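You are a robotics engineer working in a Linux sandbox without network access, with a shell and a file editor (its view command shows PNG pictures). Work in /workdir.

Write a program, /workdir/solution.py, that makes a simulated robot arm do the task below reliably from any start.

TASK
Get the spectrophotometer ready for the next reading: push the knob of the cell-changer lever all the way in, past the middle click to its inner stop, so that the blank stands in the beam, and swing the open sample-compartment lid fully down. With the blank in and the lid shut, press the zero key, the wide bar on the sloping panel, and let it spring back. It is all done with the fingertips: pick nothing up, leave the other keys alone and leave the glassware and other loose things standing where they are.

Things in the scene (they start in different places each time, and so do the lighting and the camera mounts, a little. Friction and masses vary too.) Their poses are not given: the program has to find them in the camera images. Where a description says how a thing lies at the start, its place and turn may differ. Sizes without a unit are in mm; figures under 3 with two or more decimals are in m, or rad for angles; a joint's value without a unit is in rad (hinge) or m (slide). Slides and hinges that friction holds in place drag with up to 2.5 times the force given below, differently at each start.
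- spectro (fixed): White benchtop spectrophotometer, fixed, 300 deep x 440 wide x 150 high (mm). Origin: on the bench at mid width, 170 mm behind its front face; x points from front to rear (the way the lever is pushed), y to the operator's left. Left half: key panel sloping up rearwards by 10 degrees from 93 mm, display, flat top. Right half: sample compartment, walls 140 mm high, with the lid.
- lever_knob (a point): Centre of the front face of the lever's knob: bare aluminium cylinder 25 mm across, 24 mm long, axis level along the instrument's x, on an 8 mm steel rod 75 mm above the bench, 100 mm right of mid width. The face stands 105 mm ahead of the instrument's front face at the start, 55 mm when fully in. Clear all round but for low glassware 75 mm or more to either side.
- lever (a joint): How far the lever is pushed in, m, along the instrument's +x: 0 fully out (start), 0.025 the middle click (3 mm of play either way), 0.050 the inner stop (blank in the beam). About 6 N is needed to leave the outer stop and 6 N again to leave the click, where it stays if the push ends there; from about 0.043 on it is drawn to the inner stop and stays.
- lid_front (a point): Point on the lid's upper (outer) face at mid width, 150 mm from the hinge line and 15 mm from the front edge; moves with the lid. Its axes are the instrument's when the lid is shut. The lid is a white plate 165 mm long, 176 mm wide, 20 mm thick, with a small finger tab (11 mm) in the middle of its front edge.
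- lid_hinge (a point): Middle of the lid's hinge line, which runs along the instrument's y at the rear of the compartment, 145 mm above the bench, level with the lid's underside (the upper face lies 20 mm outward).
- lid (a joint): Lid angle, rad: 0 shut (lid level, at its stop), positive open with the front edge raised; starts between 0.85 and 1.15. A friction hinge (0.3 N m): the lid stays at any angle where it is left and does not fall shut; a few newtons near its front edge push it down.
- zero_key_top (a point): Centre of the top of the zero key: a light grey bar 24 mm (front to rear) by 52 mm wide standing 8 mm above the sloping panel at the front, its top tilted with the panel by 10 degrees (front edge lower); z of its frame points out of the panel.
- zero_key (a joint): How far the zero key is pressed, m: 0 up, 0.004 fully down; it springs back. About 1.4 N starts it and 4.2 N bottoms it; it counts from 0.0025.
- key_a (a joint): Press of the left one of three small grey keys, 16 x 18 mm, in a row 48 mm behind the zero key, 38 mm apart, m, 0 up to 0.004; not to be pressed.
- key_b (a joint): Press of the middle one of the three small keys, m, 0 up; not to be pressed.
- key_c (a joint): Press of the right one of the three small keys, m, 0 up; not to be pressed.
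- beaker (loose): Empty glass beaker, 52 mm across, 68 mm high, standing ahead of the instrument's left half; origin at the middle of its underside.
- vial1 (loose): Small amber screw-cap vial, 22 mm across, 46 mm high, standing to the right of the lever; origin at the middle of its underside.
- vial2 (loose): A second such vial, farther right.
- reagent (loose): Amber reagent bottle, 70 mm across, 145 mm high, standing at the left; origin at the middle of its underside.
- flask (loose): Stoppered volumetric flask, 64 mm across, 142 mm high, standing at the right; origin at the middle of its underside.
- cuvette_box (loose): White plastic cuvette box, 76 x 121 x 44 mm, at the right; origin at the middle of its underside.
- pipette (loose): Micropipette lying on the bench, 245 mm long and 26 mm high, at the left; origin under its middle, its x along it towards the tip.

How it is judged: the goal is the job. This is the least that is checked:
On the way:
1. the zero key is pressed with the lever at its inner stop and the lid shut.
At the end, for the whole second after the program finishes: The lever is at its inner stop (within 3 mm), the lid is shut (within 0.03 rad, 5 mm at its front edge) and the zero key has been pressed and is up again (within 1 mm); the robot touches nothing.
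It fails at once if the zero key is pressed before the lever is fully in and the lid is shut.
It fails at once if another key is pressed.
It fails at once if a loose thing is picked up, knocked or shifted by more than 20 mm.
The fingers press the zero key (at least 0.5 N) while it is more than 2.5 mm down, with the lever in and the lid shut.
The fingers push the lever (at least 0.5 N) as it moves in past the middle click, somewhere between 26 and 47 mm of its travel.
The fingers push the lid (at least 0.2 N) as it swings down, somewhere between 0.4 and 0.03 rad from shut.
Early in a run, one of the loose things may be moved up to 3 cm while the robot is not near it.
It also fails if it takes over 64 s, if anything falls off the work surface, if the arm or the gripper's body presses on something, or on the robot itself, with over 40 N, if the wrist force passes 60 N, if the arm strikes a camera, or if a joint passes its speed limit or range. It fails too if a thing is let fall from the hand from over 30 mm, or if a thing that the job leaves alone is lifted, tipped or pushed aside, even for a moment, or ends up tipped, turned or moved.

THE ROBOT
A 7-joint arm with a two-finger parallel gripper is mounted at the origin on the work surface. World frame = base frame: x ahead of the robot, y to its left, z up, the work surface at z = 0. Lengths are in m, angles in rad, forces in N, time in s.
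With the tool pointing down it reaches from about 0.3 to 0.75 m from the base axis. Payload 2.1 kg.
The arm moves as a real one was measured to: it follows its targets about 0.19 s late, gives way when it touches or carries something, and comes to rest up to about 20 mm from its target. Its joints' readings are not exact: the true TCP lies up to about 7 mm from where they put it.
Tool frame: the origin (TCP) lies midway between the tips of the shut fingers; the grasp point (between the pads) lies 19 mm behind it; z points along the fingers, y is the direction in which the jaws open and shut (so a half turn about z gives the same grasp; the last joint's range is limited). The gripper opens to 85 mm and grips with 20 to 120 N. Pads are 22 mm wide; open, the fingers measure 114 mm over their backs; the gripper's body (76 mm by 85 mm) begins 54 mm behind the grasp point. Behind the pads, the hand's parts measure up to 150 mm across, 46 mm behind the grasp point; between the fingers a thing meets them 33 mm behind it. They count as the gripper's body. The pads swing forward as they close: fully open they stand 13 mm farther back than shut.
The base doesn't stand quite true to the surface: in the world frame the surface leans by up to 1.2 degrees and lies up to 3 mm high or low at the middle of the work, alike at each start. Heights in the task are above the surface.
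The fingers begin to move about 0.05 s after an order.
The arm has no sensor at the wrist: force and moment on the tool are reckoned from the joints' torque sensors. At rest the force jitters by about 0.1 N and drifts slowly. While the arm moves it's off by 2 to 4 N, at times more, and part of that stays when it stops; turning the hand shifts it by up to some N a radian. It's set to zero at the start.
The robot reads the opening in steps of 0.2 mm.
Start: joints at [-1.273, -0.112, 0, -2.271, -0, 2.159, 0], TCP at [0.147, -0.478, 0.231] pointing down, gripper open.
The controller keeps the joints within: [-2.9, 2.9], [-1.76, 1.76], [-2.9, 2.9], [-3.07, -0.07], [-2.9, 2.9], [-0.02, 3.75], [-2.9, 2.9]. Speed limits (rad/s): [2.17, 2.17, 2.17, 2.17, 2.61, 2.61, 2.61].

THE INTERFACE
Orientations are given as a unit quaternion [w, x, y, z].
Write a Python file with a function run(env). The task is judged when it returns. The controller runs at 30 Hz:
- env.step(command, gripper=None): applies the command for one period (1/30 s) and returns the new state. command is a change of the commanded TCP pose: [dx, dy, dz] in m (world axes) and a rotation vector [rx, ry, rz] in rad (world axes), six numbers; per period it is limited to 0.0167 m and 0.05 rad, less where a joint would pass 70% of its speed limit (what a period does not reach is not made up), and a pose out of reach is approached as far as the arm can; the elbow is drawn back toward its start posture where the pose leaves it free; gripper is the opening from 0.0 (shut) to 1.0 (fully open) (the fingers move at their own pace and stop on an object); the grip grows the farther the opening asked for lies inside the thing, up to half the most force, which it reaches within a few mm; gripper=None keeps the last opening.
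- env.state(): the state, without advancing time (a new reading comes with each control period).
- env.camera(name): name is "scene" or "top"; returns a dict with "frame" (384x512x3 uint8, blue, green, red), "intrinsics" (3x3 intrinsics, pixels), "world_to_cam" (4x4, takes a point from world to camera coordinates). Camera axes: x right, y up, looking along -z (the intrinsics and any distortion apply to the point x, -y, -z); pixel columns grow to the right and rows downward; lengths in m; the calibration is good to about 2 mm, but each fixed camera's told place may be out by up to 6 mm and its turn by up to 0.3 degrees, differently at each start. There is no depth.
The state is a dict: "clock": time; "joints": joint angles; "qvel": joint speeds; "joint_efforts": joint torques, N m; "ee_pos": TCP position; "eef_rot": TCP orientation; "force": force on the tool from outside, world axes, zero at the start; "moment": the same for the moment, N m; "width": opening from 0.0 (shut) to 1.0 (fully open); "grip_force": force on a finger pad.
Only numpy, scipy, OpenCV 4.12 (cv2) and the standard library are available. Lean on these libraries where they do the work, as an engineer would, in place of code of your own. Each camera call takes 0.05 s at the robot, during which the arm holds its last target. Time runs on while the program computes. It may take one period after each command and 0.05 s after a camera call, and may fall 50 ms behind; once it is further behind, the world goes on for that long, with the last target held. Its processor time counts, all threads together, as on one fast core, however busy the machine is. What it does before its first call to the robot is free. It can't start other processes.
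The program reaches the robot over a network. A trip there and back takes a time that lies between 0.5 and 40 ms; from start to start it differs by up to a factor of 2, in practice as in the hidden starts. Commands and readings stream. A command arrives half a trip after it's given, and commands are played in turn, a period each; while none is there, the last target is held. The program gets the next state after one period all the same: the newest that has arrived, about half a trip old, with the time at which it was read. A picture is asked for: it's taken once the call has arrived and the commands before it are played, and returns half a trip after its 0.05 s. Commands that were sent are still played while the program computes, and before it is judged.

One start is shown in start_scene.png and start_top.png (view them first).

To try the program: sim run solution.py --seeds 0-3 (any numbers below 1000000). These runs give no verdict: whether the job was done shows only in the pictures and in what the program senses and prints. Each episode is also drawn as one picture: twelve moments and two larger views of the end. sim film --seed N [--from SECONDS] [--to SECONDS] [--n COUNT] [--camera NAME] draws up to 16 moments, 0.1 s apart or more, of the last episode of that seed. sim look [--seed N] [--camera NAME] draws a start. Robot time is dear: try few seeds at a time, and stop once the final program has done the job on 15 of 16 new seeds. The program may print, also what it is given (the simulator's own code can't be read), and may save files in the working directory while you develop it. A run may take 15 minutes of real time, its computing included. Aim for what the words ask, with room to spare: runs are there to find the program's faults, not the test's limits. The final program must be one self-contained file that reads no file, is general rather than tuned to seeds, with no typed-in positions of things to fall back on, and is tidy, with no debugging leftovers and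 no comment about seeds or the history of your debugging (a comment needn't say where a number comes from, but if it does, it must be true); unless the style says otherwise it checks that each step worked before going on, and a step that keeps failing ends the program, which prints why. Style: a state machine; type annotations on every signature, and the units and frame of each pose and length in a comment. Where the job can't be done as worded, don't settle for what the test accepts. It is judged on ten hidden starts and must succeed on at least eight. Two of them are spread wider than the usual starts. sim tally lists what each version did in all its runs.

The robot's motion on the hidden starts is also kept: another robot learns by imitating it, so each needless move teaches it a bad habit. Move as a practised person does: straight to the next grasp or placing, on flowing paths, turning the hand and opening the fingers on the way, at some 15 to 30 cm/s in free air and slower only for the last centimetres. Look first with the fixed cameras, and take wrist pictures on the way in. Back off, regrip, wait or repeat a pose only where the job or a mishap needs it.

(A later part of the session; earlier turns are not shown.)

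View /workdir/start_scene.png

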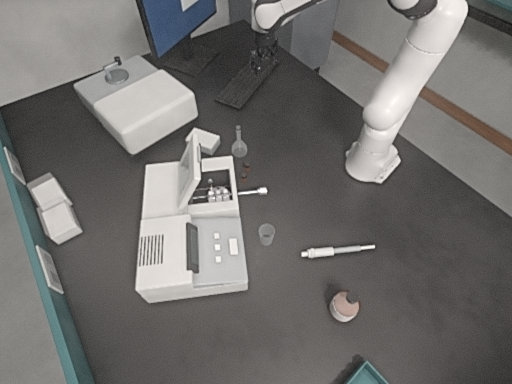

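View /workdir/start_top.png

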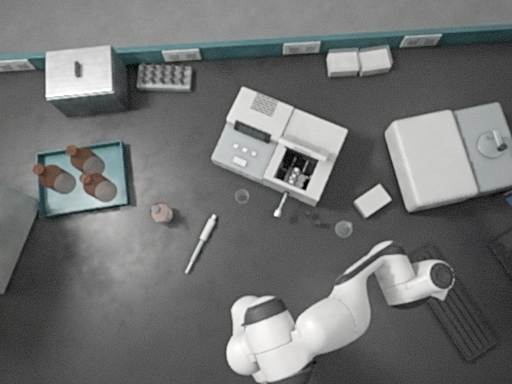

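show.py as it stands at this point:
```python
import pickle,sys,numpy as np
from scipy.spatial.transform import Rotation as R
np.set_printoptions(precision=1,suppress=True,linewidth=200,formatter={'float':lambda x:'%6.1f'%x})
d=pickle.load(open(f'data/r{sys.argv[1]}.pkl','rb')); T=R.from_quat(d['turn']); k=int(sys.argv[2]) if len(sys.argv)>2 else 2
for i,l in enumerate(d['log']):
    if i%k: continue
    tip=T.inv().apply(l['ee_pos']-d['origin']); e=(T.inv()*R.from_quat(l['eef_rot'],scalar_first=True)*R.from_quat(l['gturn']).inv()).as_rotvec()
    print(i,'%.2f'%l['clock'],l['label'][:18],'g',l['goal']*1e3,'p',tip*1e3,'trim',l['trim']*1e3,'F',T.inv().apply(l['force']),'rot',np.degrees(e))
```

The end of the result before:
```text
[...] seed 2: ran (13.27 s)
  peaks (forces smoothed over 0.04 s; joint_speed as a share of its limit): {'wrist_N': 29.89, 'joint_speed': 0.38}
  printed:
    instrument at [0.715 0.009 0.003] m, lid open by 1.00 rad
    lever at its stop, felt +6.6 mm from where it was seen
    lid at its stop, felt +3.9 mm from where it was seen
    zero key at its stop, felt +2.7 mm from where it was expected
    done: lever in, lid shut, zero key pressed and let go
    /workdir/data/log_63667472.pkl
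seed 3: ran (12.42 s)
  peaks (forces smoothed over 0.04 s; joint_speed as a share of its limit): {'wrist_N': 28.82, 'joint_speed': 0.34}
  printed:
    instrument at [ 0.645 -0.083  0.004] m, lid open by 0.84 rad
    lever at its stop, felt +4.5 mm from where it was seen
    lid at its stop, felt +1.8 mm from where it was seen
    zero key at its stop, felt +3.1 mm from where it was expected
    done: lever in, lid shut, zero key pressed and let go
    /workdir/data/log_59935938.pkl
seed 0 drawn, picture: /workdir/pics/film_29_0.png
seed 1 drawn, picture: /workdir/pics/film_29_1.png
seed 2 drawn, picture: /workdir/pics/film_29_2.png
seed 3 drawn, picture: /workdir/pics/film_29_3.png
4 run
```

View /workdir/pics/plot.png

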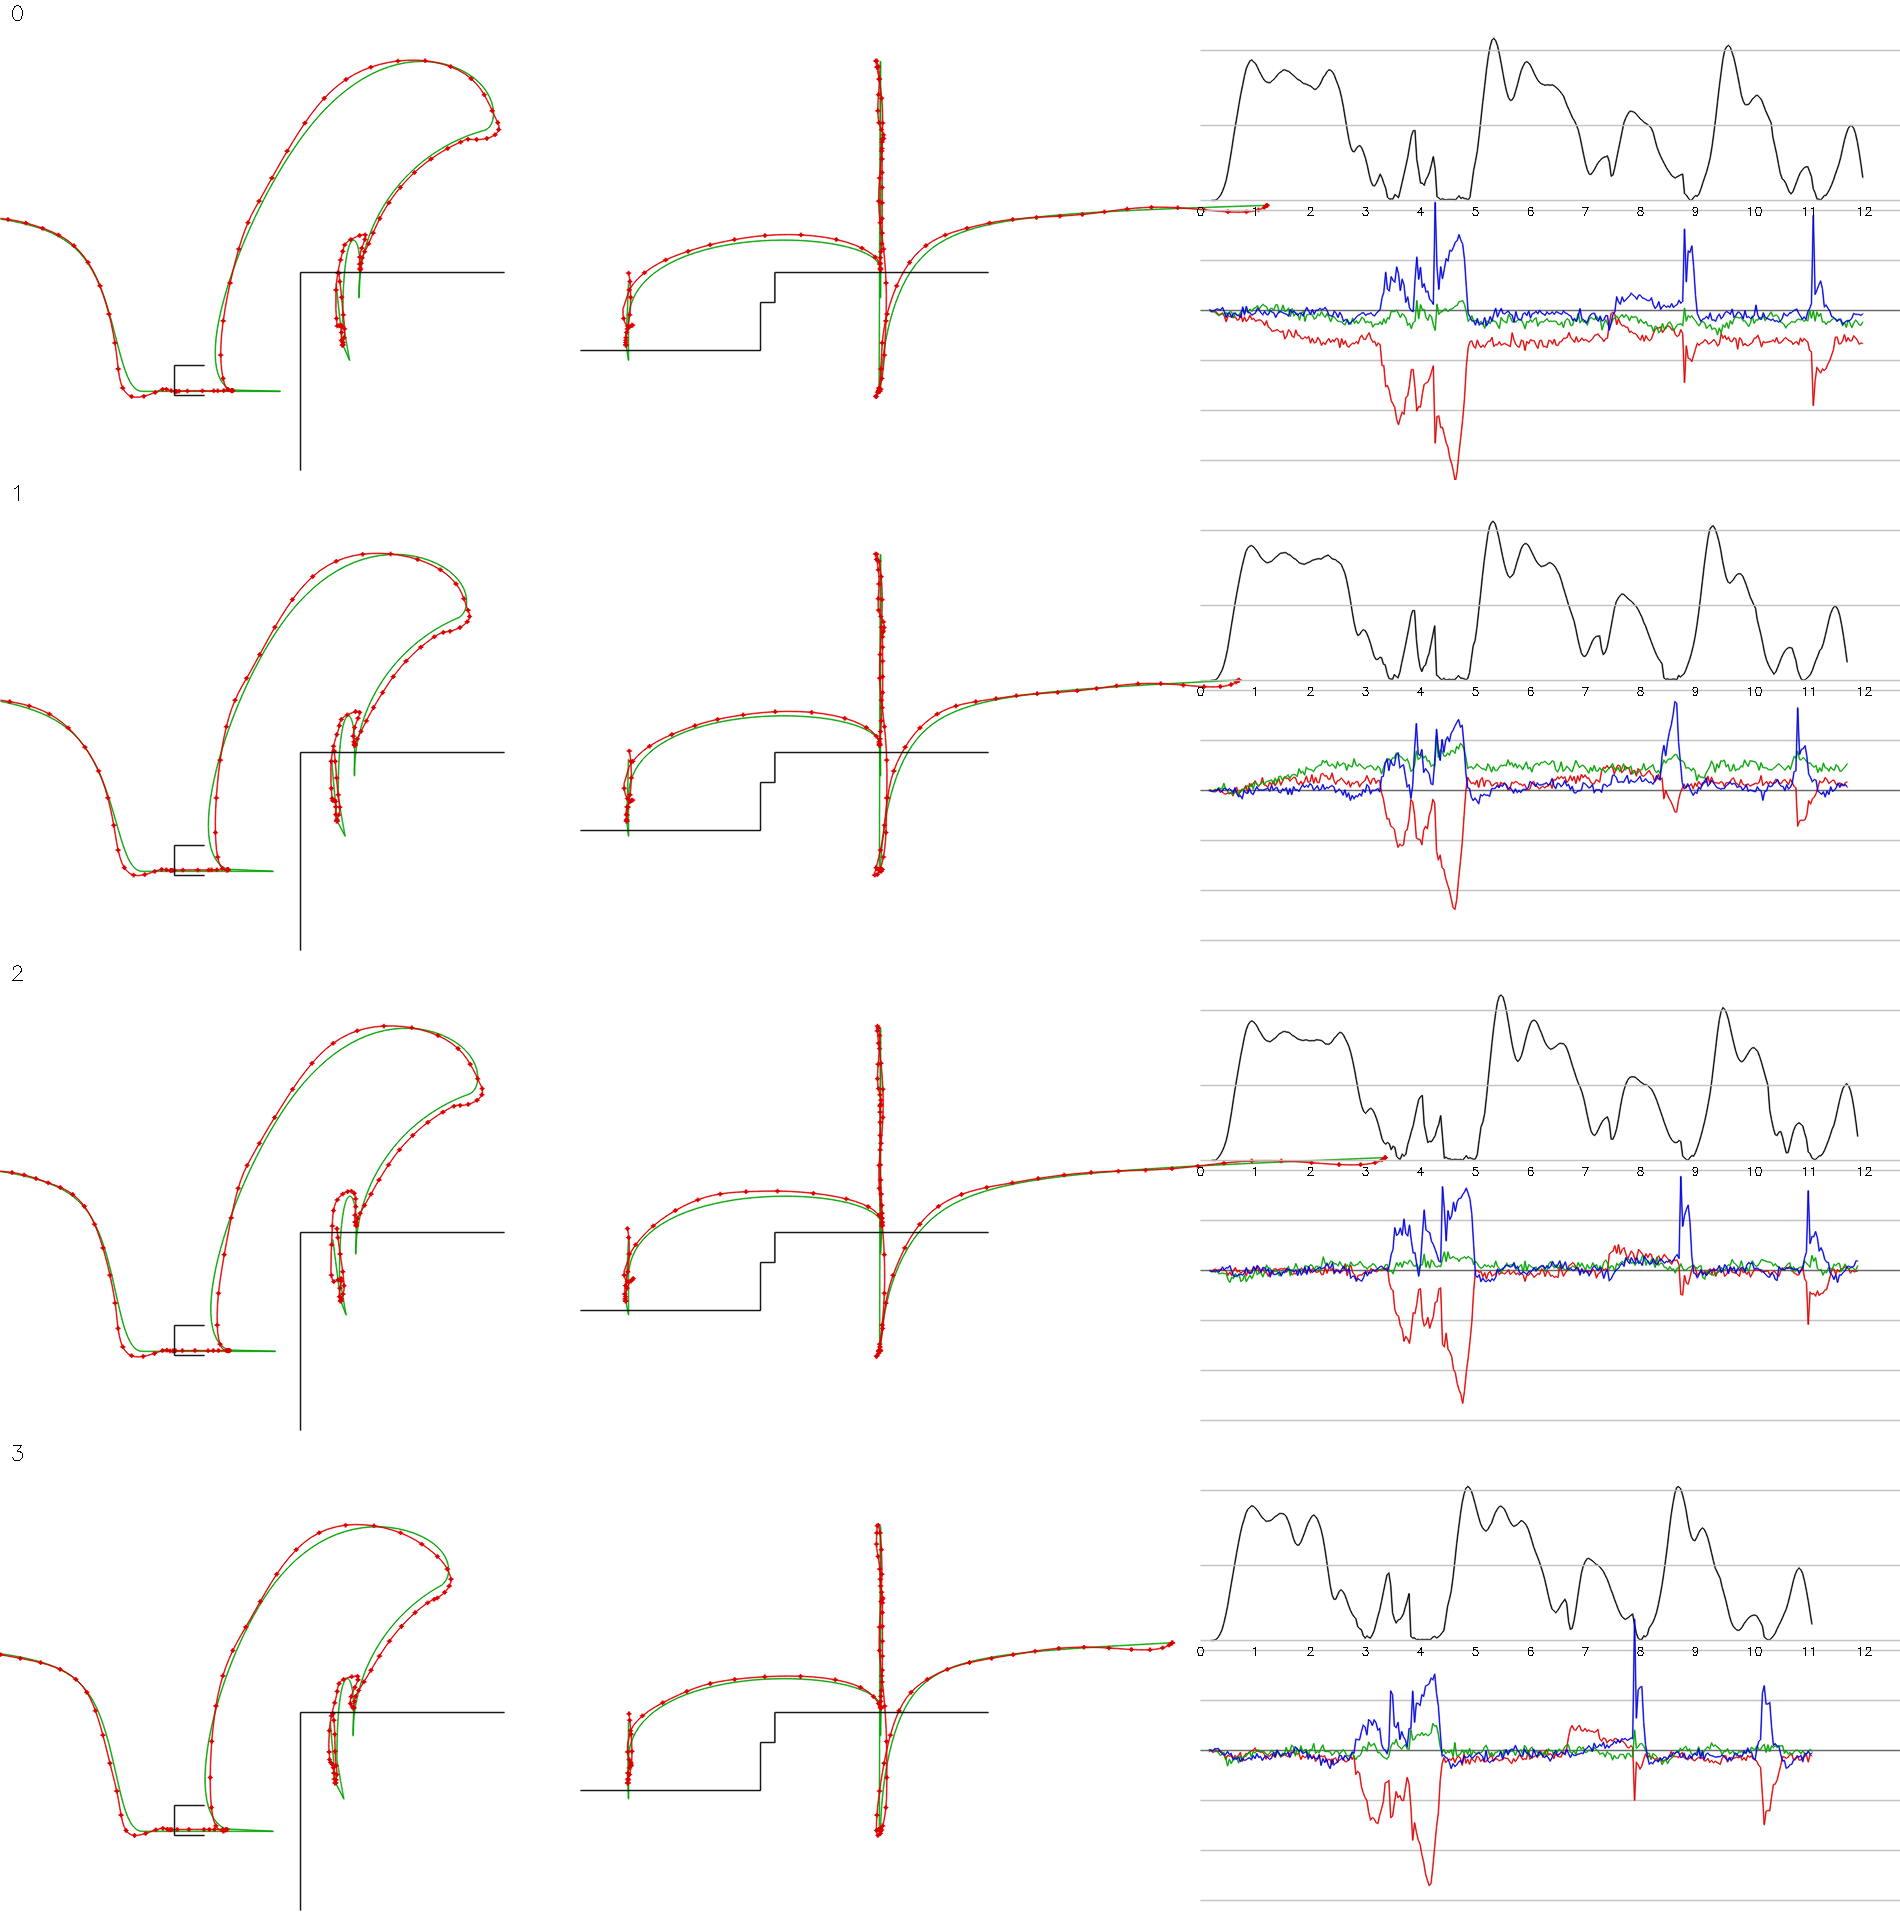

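```bash
cd /workdir; for s in 0 1 3; do echo seed $s; python3 show.py $s 1 | grep -A5 "push/press_key" | cut -c1-170 | tail -22; done; python3 show.py 0 1 | grep "push/push_lever" | cut -c1-170
```

View /workdir/pics/film_29_3.png

```text
seed 0
312 10.64 push/press_key g [-132.8  110.0  112.7] p [-137.8  107.2  120.7] trim [   2.1    3.0    5.5] F [  -5.5   -3.5   -1.0] rot [   0.2    0.4   -0.4]
313 10.68 push/press_key g [-132.6  110.0  111.4] p [-137.2  106.7  121.0] trim [   2.3    3.1    5.5] F [  -5.8   -2.9   -1.1] rot [   0.1    0.3   -0.3]
314 10.71 push/press_key g [-132.3  110.0  110.1] p [-136.8  106.5  121.2] trim [   2.4    3.3    5.5] F [  -6.1   -2.7   -0.5] rot [   0.1    0.2   -0.3]
315 10.74 push/press_key g [-132.1  110.0  108.8] p [-136.4  106.7  121.3] trim [   2.5    3.5    5.5] F [  -6.2   -2.2   -0.5] rot [   0.0    0.1   -0.2]
316 10.78 push/press_key g [-131.9  110.0  107.5] p [-136.1  107.3  121.2] trim [   2.6    3.6    5.6] F [  -6.8   -2.3   -0.1] rot [  -0.0    0.0   -0.1]
317 10.81 push/press_key g [-131.6  110.0  106.2] p [-135.9  108.1  120.7] trim [   2.7    3.8    5.6] F [  -6.4   -2.4    0.1] rot [  -0.0   -0.0    0.0]
318 10.84 push/press_key g [-131.4  110.0  104.9] p [-135.8  109.0  119.8] trim [   2.8    3.8    5.6] F [  -6.3   -1.9    0.3] rot [  -0.0   -0.0    0.1]
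319 10.88 push/press_key g [-131.2  110.0  103.6] p [-135.8  110.0  118.6] trim [   2.9    3.9    5.6] F [  -6.8   -1.7   -0.6] rot [  -0.0   -0.0    0.1]
320 10.91 push/press_key g [-131.0  110.0  102.3] p [-135.9  110.9  117.0] trim [   3.0    3.9    5.6] F [  -5.5   -1.8   -1.1] rot [   0.0    0.0    0.2]
321 10.94 push/press_key g [-130.7  110.0  101.0] p [-135.9  111.6  115.1] trim [   3.1    3.9    5.6] F [  -6.2   -1.8   -1.7] rot [   0.0    0.0    0.2]
322 10.97 push/press_key g [-130.5  110.0   99.7] p [-136.0  112.1  112.9] trim [   3.2    3.8    5.7] F [  -5.6   -2.1   -1.3] rot [   0.1    0.1    0.2]
323 11.01 push/press_key g [-130.3  110.0   98.4] p [-136.0  112.3  110.7] trim [   3.4    3.7    5.7] F [  -5.9   -2.0   -1.8] rot [   0.1    0.1    0.2]
324 11.04 push/press_key g [-130.0  110.0   97.1] p [-135.9  112.1  108.4] trim [   3.5    3.6    5.7] F [  -6.4   -2.1   -0.2] rot [   0.1    0.2    0.1]
325 11.07 push/press_key g [-129.8  110.0   95.8] p [-135.5  112.0  106.6] trim [   3.7    3.4    5.8] F [  -8.0    0.1    0.4] rot [   0.1    0.1    0.1]
326 11.11 push/press_key g [-129.6  110.0   94.5] p [-135.2  112.1  105.0] trim [   3.9    3.3    5.8] F [  -8.3   -1.5    1.4] rot [   0.2    0.1    0.1]
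327 11.14 push/press_key g [-129.3  110.0   93.2] p [-134.9  112.0  104.3] trim [   4.1    3.2    5.8] F [ -19.0   -0.1   19.0] rot [   0.2    0.1    0.1]
328 11.18 push/press_key g [-129.1  110.0   91.9] p [-134.9  112.1  104.8] trim [   4.3    3.1    5.9] F [ -14.1   -2.1    3.2] rot [   0.2    0.0    0.1]
329 11.21 travel/withdraw g [-134.9  112.1  105.1] p [-134.9  112.0  104.7] trim [   4.3    3.1    5.9] F [ -11.3   -0.3    4.1] rot [   0.1    0.0    0.1]
330 11.24 travel/withdraw g [-135.0  112.1  105.9] p [-134.9  112.1  104.6] trim [   4.3    3.1    5.9] F [ -12.0   -1.2    5.1] rot [   0.1    0.1    0.0]
331 11.28 travel/withdraw g [-135.1  112.0  107.3] p [-134.9  112.1  104.6] trim [   4.3    3.2    5.9] F [ -12.5   -0.6    5.9] rot [   0.1    0.1    0.0]
332 11.31 travel/withdraw g [-135.3  111.9  109.3] p [-134.9  112.2  104.7] trim [   4.3    3.2    5.9] F [ -11.7   -2.3    4.3] rot [   0.1    0.0    0.0]
333 11.34 travel/withdraw g [-135.6  111.8  111.9] p [-134.7  112.2  105.0] trim [   4.3    3.2    5.9] F [ -12.0   -2.2    0.7] rot [   0.1    0.0    0.0]
seed 1
304 10.36 push/press_key g [-136.5  110.0  116.2] p [-142.6  106.8  125.0] trim [   1.3    2.0    5.8] F [   1.8    4.2    0.8] rot [   0.1    0.3   -0.3]
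305 10.39 push/press_key g [-136.3  110.0  114.9] p [-142.1  106.5  125.3] trim [   1.5    2.2    5.8] F [   1.4    4.1    0.9] rot [   0.1    0.2   -0.3]
306 10.43 push/press_key g [-136.1  110.0  113.6] p [-141.7  106.6  125.4] trim [   1.7    2.4    5.9] F [   1.6    4.5    1.5] rot [   0.0    0.1   -0.2]
307 10.46 push/press_key g [-135.9  110.0  112.3] p [-141.3  107.0  125.3] trim [   1.9    2.5    5.9] F [   2.2    4.7    1.6] rot [   0.0    0.1   -0.1]
308 10.49 push/press_key g [-135.6  110.0  111.0] p [-141.0  107.7  124.9] trim [   2.1    2.7    5.9] F [   2.1    5.2    2.2] rot [   0.0    0.0   -0.1]
309 10.53 push/press_key g [-135.4  110.0  109.7] p [-140.8  108.5  124.2] trim [   2.2    2.8    5.9] F [   1.5    5.3    1.3] rot [   0.0   -0.0    0.0]
310 10.56 push/press_key g [-135.2  110.0  108.4] p [-140.7  109.5  123.0] trim [   2.3    2.9    6.0] F [   1.4    4.9    0.9] rot [   0.0   -0.0    0.1]
311 10.59 push/press_key g [-134.9  110.0  107.1] p [-140.6  110.4  121.5] trim [   2.5    2.9    6.0] F [   2.0    4.5    0.8] rot [   0.1   -0.0    0.1]
312 10.62 push/press_key g [-134.7  110.0  105.8] p [-140.6  111.1  119.7] trim [   2.6    2.9    6.0] F [   2.2    4.1   -0.0] rot [   0.1    0.0    0.2]
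313 10.66 push/press_key g [-134.5  110.0  104.5] p [-140.7  111.7  117.7] trim [   2.8    2.8    6.0] F [   1.7    4.5    1.2] rot [   0.1    0.1    0.2]
314 10.69 push/press_key g [-134.3  110.0  103.2] p [-140.7  111.9  115.5] trim [   3.0    2.7    6.1] F [   1.2    5.0    0.3] rot [   0.1    0.1    0.1]
315 10.72 push/press_key g [-134.0  110.0  101.9] p [-140.7  111.8  113.3] trim [   3.2    2.6    6.1] F [   2.3    4.2    0.7] rot [   0.1    0.2    0.1]
316 10.76 push/press_key g [-133.8  110.0  100.6] p [-140.6  111.5  111.2] trim [   3.4    2.5    6.2] F [   1.6    5.5    1.4] rot [   0.1    0.2    0.1]
317 10.79 push/press_key g [-133.6  110.0   99.3] p [-140.2  111.4  109.5] trim [   3.7    2.5    6.2] F [   0.8    6.8    3.8] rot [   0.1    0.2    0.1]
318 10.82 push/press_key g [-133.3  110.0   98.0] p [-139.9  111.5  108.2] trim [   3.9    2.4    6.2] F [   0.6    6.5    3.9] rot [   0.2    0.2    0.1]
319 10.86 push/press_key g [-133.1  110.0   96.7] p [-139.7  111.4  107.5] trim [   4.1    2.3    6.3] F [  -7.1    7.9   16.5] rot [   0.1    0.2    0.1]
320 10.89 push/press_key g [-132.9  110.0   95.4] p [-139.6  111.5  107.9] trim [   4.3    2.3    6.3] F [  -6.1    6.2    7.2] rot [   0.1    0.1    0.1]
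321 10.93 travel/withdraw g [-139.6  111.5  108.2] p [-139.6  111.5  107.8] trim [   4.3    2.3    6.3] F [  -5.9    6.2    8.2] rot [   0.1    0.1    0.0]
322 10.96 travel/withdraw g [-139.7  111.5  109.0] p [-139.6  111.5  107.8] trim [   4.3    2.3    6.3] F [  -6.0    6.6    8.4] rot [   0.1    0.1    0.0]
323 10.99 travel/withdraw g [-139.8  111.4  110.4] p [-139.6  111.5  107.8] trim [   4.3    2.3    6.3] F [  -5.8    6.3    8.9] rot [   0.1    0.1   -0.0]
324 11.03 travel/withdraw g [-140.0  111.4  112.4] p [-139.6  111.6  107.9] trim [   4.3    2.3    6.3] F [  -4.8    5.7    6.8] rot [   0.1    0.1   -0.0]
325 11.06 travel/withdraw g [-140.2  111.3  115.0] p [-139.6  111.6  108.1] trim [   4.4    2.2    6.3] F [  -2.1    5.5    3.3] rot [   0.0    0.1    0.0]
seed 3
285 9.72 push/press_key g [-137.6  110.0  113.9] p [-144.8  108.0  123.4] trim [   0.3    1.5    5.7] F [  -1.5   -0.8   -0.5] rot [   0.0    0.3   -0.0]
286 9.75 push/press_key g [-137.4  110.0  112.6] p [-144.4  107.8  122.9] trim [   0.5    1.6    5.7] F [  -1.3   -1.0   -0.7] rot [  -0.0    0.2   -0.0]
287 9.78 push/press_key g [-137.1  110.0  111.3] p [-143.9  107.7  122.4] trim [   0.8    1.7    5.8] F [  -1.5   -0.3   -1.2] rot [  -0.1    0.2   -0.0]
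288 9.82 push/press_key g [-136.9  110.0  110.0] p [-143.5  107.9  121.9] trim [   1.0    1.8    5.8] F [  -1.2   -0.3   -1.0] rot [  -0.1    0.1   -0.0]
289 9.85 push/press_key g [-136.7  110.0  108.7] p [-143.1  108.2  121.1] trim [   1.2    1.9    5.8] F [  -1.9   -0.2   -1.2] rot [  -0.1    0.0   -0.0]
290 9.88 push/press_key g [-136.5  110.0  107.4] p [-142.8  108.7  120.2] trim [   1.4    2.0    5.9] F [  -1.4   -0.6   -0.1] rot [  -0.2    0.0   -0.0]
291 9.92 push/press_key g [-136.2  110.0  106.1] p [-142.6  109.3  119.0] trim [   1.6    2.1    5.9] F [  -2.0   -0.3   -0.6] rot [  -0.1    0.0    0.0]
292 9.95 push/press_key g [-136.0  110.0  104.8] p [-142.4  109.8  117.7] trim [   1.8    2.1    5.9] F [  -1.0   -0.0    0.5] rot [  -0.1    0.0    0.0]
293 9.98 push/press_key g [-135.8  110.0  103.5] p [-142.3  110.2  116.2] trim [   2.0    2.1    6.0] F [  -1.3   -0.3   -0.5] rot [  -0.1    0.0    0.0]
294 10.02 push/press_key g [-135.5  110.0  102.2] p [-142.2  110.5  114.6] trim [   2.2    2.1    6.0] F [  -1.1    0.7   -0.3] rot [  -0.1    0.1    0.0]
295 10.05 push/press_key g [-135.3  110.0  100.9] p [-142.1  110.7  112.9] trim [   2.5    2.1    6.1] F [  -1.7    0.3   -1.6] rot [  -0.0    0.1    0.0]
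296 10.08 push/press_key g [-135.1  110.0   99.6] p [-142.0  110.7  111.2] trim [   2.7    2.0    6.1] F [  -1.7    0.2   -1.9] rot [  -0.0    0.1    0.0]
297 10.12 push/press_key g [-134.9  110.0   98.3] p [-141.8  110.5  109.6] trim [   2.9    2.0    6.1] F [  -2.2    0.9    0.4] rot [  -0.0    0.1    0.0]
298 10.15 push/press_key g [-134.6  110.0   97.0] p [-141.5  110.5  108.2] trim [   3.2    2.0    6.2] F [  -3.0    0.2    1.8] rot [  -0.0    0.1    0.0]
299 10.18 push/press_key g [-134.4  110.0   95.7] p [-141.2  110.5  107.0] trim [   3.4    2.0    6.2] F [  -3.3    0.2    2.2] rot [  -0.0    0.2    0.0]
300 10.22 push/press_key g [-134.2  110.0   94.4] p [-141.0  110.5  106.1] trim [   3.6    1.9    6.3] F [  -9.0    0.9   11.5] rot [  -0.0    0.2    0.0]
301 10.25 push/press_key g [-133.9  110.0   93.1] p [-140.8  110.5  106.2] trim [   3.9    1.9    6.3] F [ -14.8    1.2   13.0] rot [  -0.0    0.2    0.0]
302 10.28 travel/withdraw g [-140.8  110.5  106.5] p [-140.9  110.5  106.2] trim [   3.9    1.9    6.3] F [ -12.2   -0.4    9.3] rot [  -0.1    0.2    0.0]
303 10.32 travel/withdraw g [-140.9  110.5  107.3] p [-140.9  110.5  106.2] trim [   3.9    1.9    6.3] F [ -12.0    1.1    9.3] rot [  -0.1    0.2    0.0]
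304 10.35 travel/withdraw g [-141.0  110.4  108.7] p [-140.9  110.5  106.2] trim [   3.9    1.9    6.3] F [ -12.0   -0.2    9.6] rot [  -0.1    0.2    0.0]
305 10.38 travel/withdraw g [-141.2  110.4  110.7] p [-140.9  110.5  106.4] trim [   3.9    1.9    6.3] F [  -9.3    0.9    4.8] rot [  -0.1    0.2   -0.0]
306 10.42 travel/withdraw g [-141.4  110.4  113.2] p [-141.0  110.5  106.7] trim [   3.9    1.9    6.3] F [  -6.8    0.6    1.0] rot [  -0.2    0.1    0.0]
74 2.63 push/push_lever g [-300.0 -100.0   66.0] p [-319.8  -99.4   73.2] trim [   4.4    3.4   -4.2] F [  -6.1   -2.8   -1.8] rot [   0.2    0.0    1.2]
75 2.67 push/push_lever g [-298.0 -100.0   66.0] p [-318.2  -98.7   68.8] trim [   4.4    3.3   -4.1] F [  -7.1   -1.7   -2.0] rot [   0.2    0.1    1.1]
76 2.70 push/push_lever g [-296.0 -100.0   66.0] p [-316.1  -98.0   65.4] trim [   4.4    3.2   -4.0] F [  -7.3   -2.4   -2.7] rot [   0.3    0.1    1.0]
77 2.73 push/push_lever g [-294.1 -100.0   66.0] p [-313.6  -97.3   63.1] trim [   4.4    3.1   -3.8] F [  -6.8   -2.7   -2.4] rot [   0.3    0.1    0.8]
78 2.77 push/push_lever g [-292.1 -100.0   66.0] p [-310.7  -96.6   61.6] trim [   4.4    3.0   -3.6] F [  -6.5   -1.5   -2.0] rot [   0.4    0.1    0.7]
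79 2.80 push/push_lever g [-290.1 -100.0   66.0] p [-307.6  -96.1   61.0] trim [   4.4    2.8   -3.4] F [  -6.6   -2.6   -1.8] rot [   0.4    0.1    0.6]
80 2.83 push/push_lever g [-288.1 -100.0   66.0] p [-304.1  -95.9   61.2] trim [   4.4    2.6   -3.1] F [  -6.3   -2.0   -1.3] rot [   0.4   -0.0    0.6]
81 2.87 push/push_lever g [-286.1 -100.0   66.0] p [-300.6  -96.0   61.9] trim [   4.4    2.4   -2.9] F [  -6.6   -2.6   -0.9] rot [   0.4   -0.2    0.6]
82 2.90 push/push_lever g [-284.1 -100.0   66.0] p [-297.1  -96.4   62.9] trim [   4.4    2.2   -2.7] F [  -5.4   -2.1   -0.8] rot [   0.3   -0.4    0.6]
83 2.93 push/push_lever g [-282.2 -100.0   66.0] p [-293.8  -96.9   64.0] trim [   4.4    2.0   -2.5] F [  -4.9   -1.3   -0.5] rot [   0.2   -0.6    0.6]
84 2.97 push/push_lever g [-280.2 -100.0   66.0] p [-291.0  -97.7   65.2] trim [   4.4    1.9   -2.4] F [  -5.7   -1.6   -0.5] rot [   0.1   -0.8    0.6]
85 3.00 push/push_lever g [-278.2 -100.0   66.0] p [-288.5  -98.4   66.3] trim [   4.4    1.8   -2.4] F [  -5.8   -2.4   -1.0] rot [  -0.0   -1.0    0.6]
86 3.03 push/push_lever g [-276.2 -100.0   66.0] p [-286.4  -99.1   67.1] trim [   4.4    1.7   -2.4] F [  -5.0   -2.2   -0.7] rot [  -0.1   -1.1    0.6]
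87 3.07 push/push_lever g [-274.2 -100.0   66.0] p [-284.9  -99.7   67.7] trim [   4.4    1.6   -2.4] F [  -4.5   -2.4   -0.7] rot [  -0.2   -1.2    0.6]
88 3.10 push/push_lever g [-272.2 -100.0   66.0] p [-283.7 -100.1   68.0] trim [   4.4    1.6   -2.5] F [  -5.6   -2.2   -0.5] rot [  -0.2   -1.2    0.6]
89 3.13 push/push_lever g [-270.2 -100.0   66.0] p [-282.7 -100.2   68.0] trim [   4.4    1.6   -2.6] F [  -6.3   -3.3   -0.9] rot [  -0.2   -1.1    0.5]
90 3.17 push/push_lever g [-268.3 -100.0   66.0] p [-281.8 -100.1   67.8] trim [   4.4    1.6   -2.7] F [  -6.2   -2.7   -1.1] rot [  -0.2   -1.0    0.5]
91 3.20 push/push_lever g [-266.3 -100.0   66.0] p [-280.7  -99.9   67.4] trim [   4.4    1.6   -2.8] F [  -7.1   -2.7   -0.5] rot [  -0.2   -0.9    0.5]
92 3.23 push/push_lever g [-264.3 -100.0   66.0] p [-279.3  -99.6   66.9] trim [   4.4    1.6   -2.9] F [  -6.5   -2.8   -0.2] rot [  -0.1   -0.8    0.4]
93 3.27 push/push_lever g [-262.3 -100.0   66.0] p [-277.7  -99.1   66.5] trim [   4.4    1.6   -2.9] F [  -6.9   -2.3    0.3] rot [  -0.1   -0.7    0.4]
94 3.30 push/push_lever g [-260.3 -100.0   66.0] p [-276.3  -98.9   66.0] trim [   4.4    1.6   -3.0] F [ -11.0   -2.8    2.5] rot [  -0.0   -0.5    0.4]
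95 3.33 push/push_lever g [-258.3 -100.0   66.0] p [-275.2  -98.9   65.8] trim [   4.4    1.5   -3.0] F [ -11.0   -1.7    3.7] rot [   0.0   -0.3    0.4]
96 3.37 push/push_lever g [-256.3 -100.0   66.0] p [-274.3  -98.9   65.8] trim [   4.4    1.5   -3.0] F [ -15.2   -2.5    7.7] rot [   0.1   -0.1    0.3]
97 3.40 push/push_lever g [-254.4 -100.0   66.0] p [-274.2  -98.9   65.9] trim [   4.4    1.4   -2.9] F [ -15.0   -1.5    4.3] rot [   0.1    0.2    0.3]
98 3.43 push/push_lever g [-252.4 -100.0   66.0] p [-274.1  -98.9   65.9] trim [   4.4    1.4   -2.9] F [ -16.0   -1.7    3.9] rot [   0.2    0.4    0.3]
99 3.47 push/push_lever g [-250.4 -100.0   66.0] p [-274.0  -98.9   66.0] trim [   4.4    1.3   -2.9] F [ -18.0   -0.1    6.8] rot [   0.2    0.7    0.2]
100 3.50 push/push_lever g [-248.4 -100.0   66.0] p [-273.9  -98.9   66.0] trim [   4.4    1.2   -2.9] F [ -18.7   -0.2    6.0] rot [   0.2    0.9    0.2]
101 3.53 push/push_lever g [-246.4 -100.0   66.0] p [-273.5  -98.9   66.1] trim [   4.4    1.2   -2.9] F [ -19.4   -0.2    5.7] rot [   0.3    1.0    0.2]
102 3.57 push/push_lever g [-244.4 -100.0   66.0] p [-273.2  -98.9   66.1] trim [   4.4    1.1   -2.9] F [ -21.8    0.1    8.7] rot [   0.3    1.1    0.2]
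103 3.60 push/push_lever g [-242.5 -100.0   66.0] p [-273.0  -98.9   66.1] trim [   4.4    1.1   -2.9] F [ -22.8   -0.6    7.4] rot [   0.3    1.3    0.2]
104 3.63 push/push_lever g [-240.5 -100.0   66.0] p [-272.4  -98.9   66.2] trim [   4.4    1.0   -2.9] F [ -21.5   -1.4    4.0] rot [   0.2    1.3    0.1]
105 3.67 push/push_lever g [-238.5 -100.0   66.0] p [-271.1  -98.9   66.2] trim [   4.4    1.0   -3.0] F [ -20.3   -0.7    6.3] rot [   0.2    1.3    0.1]
106 3.70 push/push_lever g [-236.5 -100.0   66.0] p [-269.4  -98.8   66.2] trim [   4.4    0.9   -3.0] F [ -20.7   -0.9    5.1] rot [   0.2    1.3    0.1]
107 3.73 push/push_lever g [-234.5 -100.0   66.0] p [-267.1  -98.8   66.3] trim [   4.4    0.8   -3.0] F [ -17.5   -1.5    1.6] rot [   0.2    1.2    0.1]
108 3.77 push/push_lever g [-232.5 -100.0   66.0] p [-264.2  -98.8   66.3] trim [   4.4    0.8   -3.0] F [ -17.0   -2.9    2.7] rot [   0.2    1.1    0.2]
109 3.80 push/push_lever g [-230.5 -100.0   66.0] p [-260.7  -98.8   66.3] trim [   4.4    0.7   -3.0] F [ -14.9   -2.6    0.6] rot [   0.2    0.9    0.2]
110 3.83 push/push_lever g [-228.6 -100.0   66.0] p [-256.4  -98.7   66.4] trim [   4.4    0.7   -3.0] F [ -11.8   -3.6   -0.0] rot [   0.2    0.7    0.2]
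111 3.87 push/push_lever g [-226.6 -100.0   66.0] p [-251.7  -98.8   66.4] trim [   4.4    0.6   -3.0] F [ -11.8   -2.4   -0.2] rot [   0.2    0.5    0.2]
112 3.90 push/push_lever g [-224.6 -100.0   66.0] p [-247.0  -98.8   66.4] trim [   4.4    0.5   -3.1] F [ -15.4   -2.2    6.1] rot [   0.2    0.3    0.2]
113 3.93 push/push_lever g [-222.6 -100.0   66.0] p [-244.3  -98.9   66.3] trim [   4.4    0.5   -3.1] F [ -20.1    2.0   10.7] rot [   0.2    0.3    0.2]
114 3.97 push/push_lever g [-220.6 -100.0   66.0] p [-242.3  -98.7   66.4] trim [   4.4    0.4   -3.1] F [ -19.2   -1.6    6.3] rot [   0.3    0.4    0.2]
115 4.00 push/push_lever g [-218.6 -100.0   66.0] p [-241.2  -98.8   66.4] trim [   4.4    0.4   -3.1] F [ -19.3    1.2    8.6] rot [   0.3    0.4    0.2]
116 4.03 push/push_lever g [-216.7 -100.0   66.0] p [-240.0  -98.8   66.5] trim [   4.4    0.3   -3.1] F [ -16.7    0.2    4.6] rot [   0.2    0.4    0.2]
117 4.07 push/push_lever g [-214.7 -100.0   66.0] p [-239.0  -98.8   66.4] trim [   4.4    0.2   -3.2] F [ -14.8    0.2    5.4] rot [   0.2    0.4    0.2]
118 4.10 push/push_lever g [-212.7 -100.0   66.0] p [-237.6  -98.7   66.5] trim [   4.4    0.2   -3.2] F [ -14.5   -1.4    3.7] rot [   0.2    0.3    0.2]
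119 4.13 push/push_lever g [-210.7 -100.0   66.0] p [-236.0  -98.8   66.5] trim [   4.4    0.1   -3.2] F [ -14.3   -2.0    3.9] rot [   0.2    0.3    0.2]
120 4.17 push/push_lever g [-208.7 -100.0   66.0] p [-234.1  -98.7   66.5] trim [   4.4    0.1   -3.2] F [ -13.4   -0.8    2.2] rot [   0.1    0.2    0.2]
121 4.20 push/push_lever g [-206.7 -100.0   66.0] p [-231.6  -98.7   66.6] trim [   4.4   -0.0   -3.2] F [ -12.3   -1.3    1.9] rot [   0.1    0.1    0.2]
122 4.23 push/push_lever g [-204.7 -100.0   66.0] p [-228.7  -98.8   66.6] trim [   4.4   -0.1   -3.3] F [ -11.1   -2.8    1.2] rot [   0.1   -0.0    0.2]
123 4.27 push/push_lever g [-202.8 -100.0   66.0] p [-226.6  -98.7   66.4] trim [   4.4   -0.1   -3.3] F [ -26.5   -4.0   21.7] rot [   0.1    0.1    0.2]
124 4.30 push/push_lever g [-200.8 -100.0   66.0] p [-226.8  -98.9   66.4] trim [   4.4   -0.2   -3.3] F [ -21.2    1.3    8.6] rot [   0.2    0.4    0.2]
125 4.33 push/push_lever g [-198.8 -100.0   66.0] p [-226.9  -98.8   66.6] trim [   4.4   -0.3   -3.3] F [ -21.1   -0.8    4.2] rot [   0.2    0.7    0.1]
126 4.37 push/push_lever g [-196.8 -100.0   66.0] p [-226.9  -98.8   66.5] trim [   4.4   -0.3   -3.4] F [ -23.4   -0.3    8.8] rot [   0.3    0.9    0.1]
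127 4.40 push/push_lever g [-194.8 -100.0   66.0] p [-226.9  -98.8   66.6] trim [   4.4   -0.4   -3.4] F [ -23.4   -0.2    6.4] rot [   0.3    1.2    0.1]
128 4.43 push/push_lever g [-192.8 -100.0   66.0] p [-226.8  -98.8   66.6] trim [   4.4   -0.4   -3.4] F [ -24.9    0.3    8.3] rot [   0.3    1.3    0.0]
129 4.47 push/push_lever g [-190.8 -100.0   66.0] p [-226.8  -98.8   66.6] trim [   4.4   -0.5   -3.5] F [ -26.5    0.3   10.4] rot [   0.3    1.5    0.0]
130 4.50 push/push_lever g [-188.9 -100.0   66.0] p [-226.8  -98.8   66.7] trim [   4.4   -0.5   -3.5] F [ -27.4   -0.2    9.9] rot [   0.3    1.6   -0.0]
131 4.53 push/push_lever g [-186.9 -100.0   66.0] p [-226.7  -98.9   66.7] trim [   4.4   -0.6   -3.5] F [ -29.5    0.2   12.1] rot [   0.3    1.8   -0.0]
```

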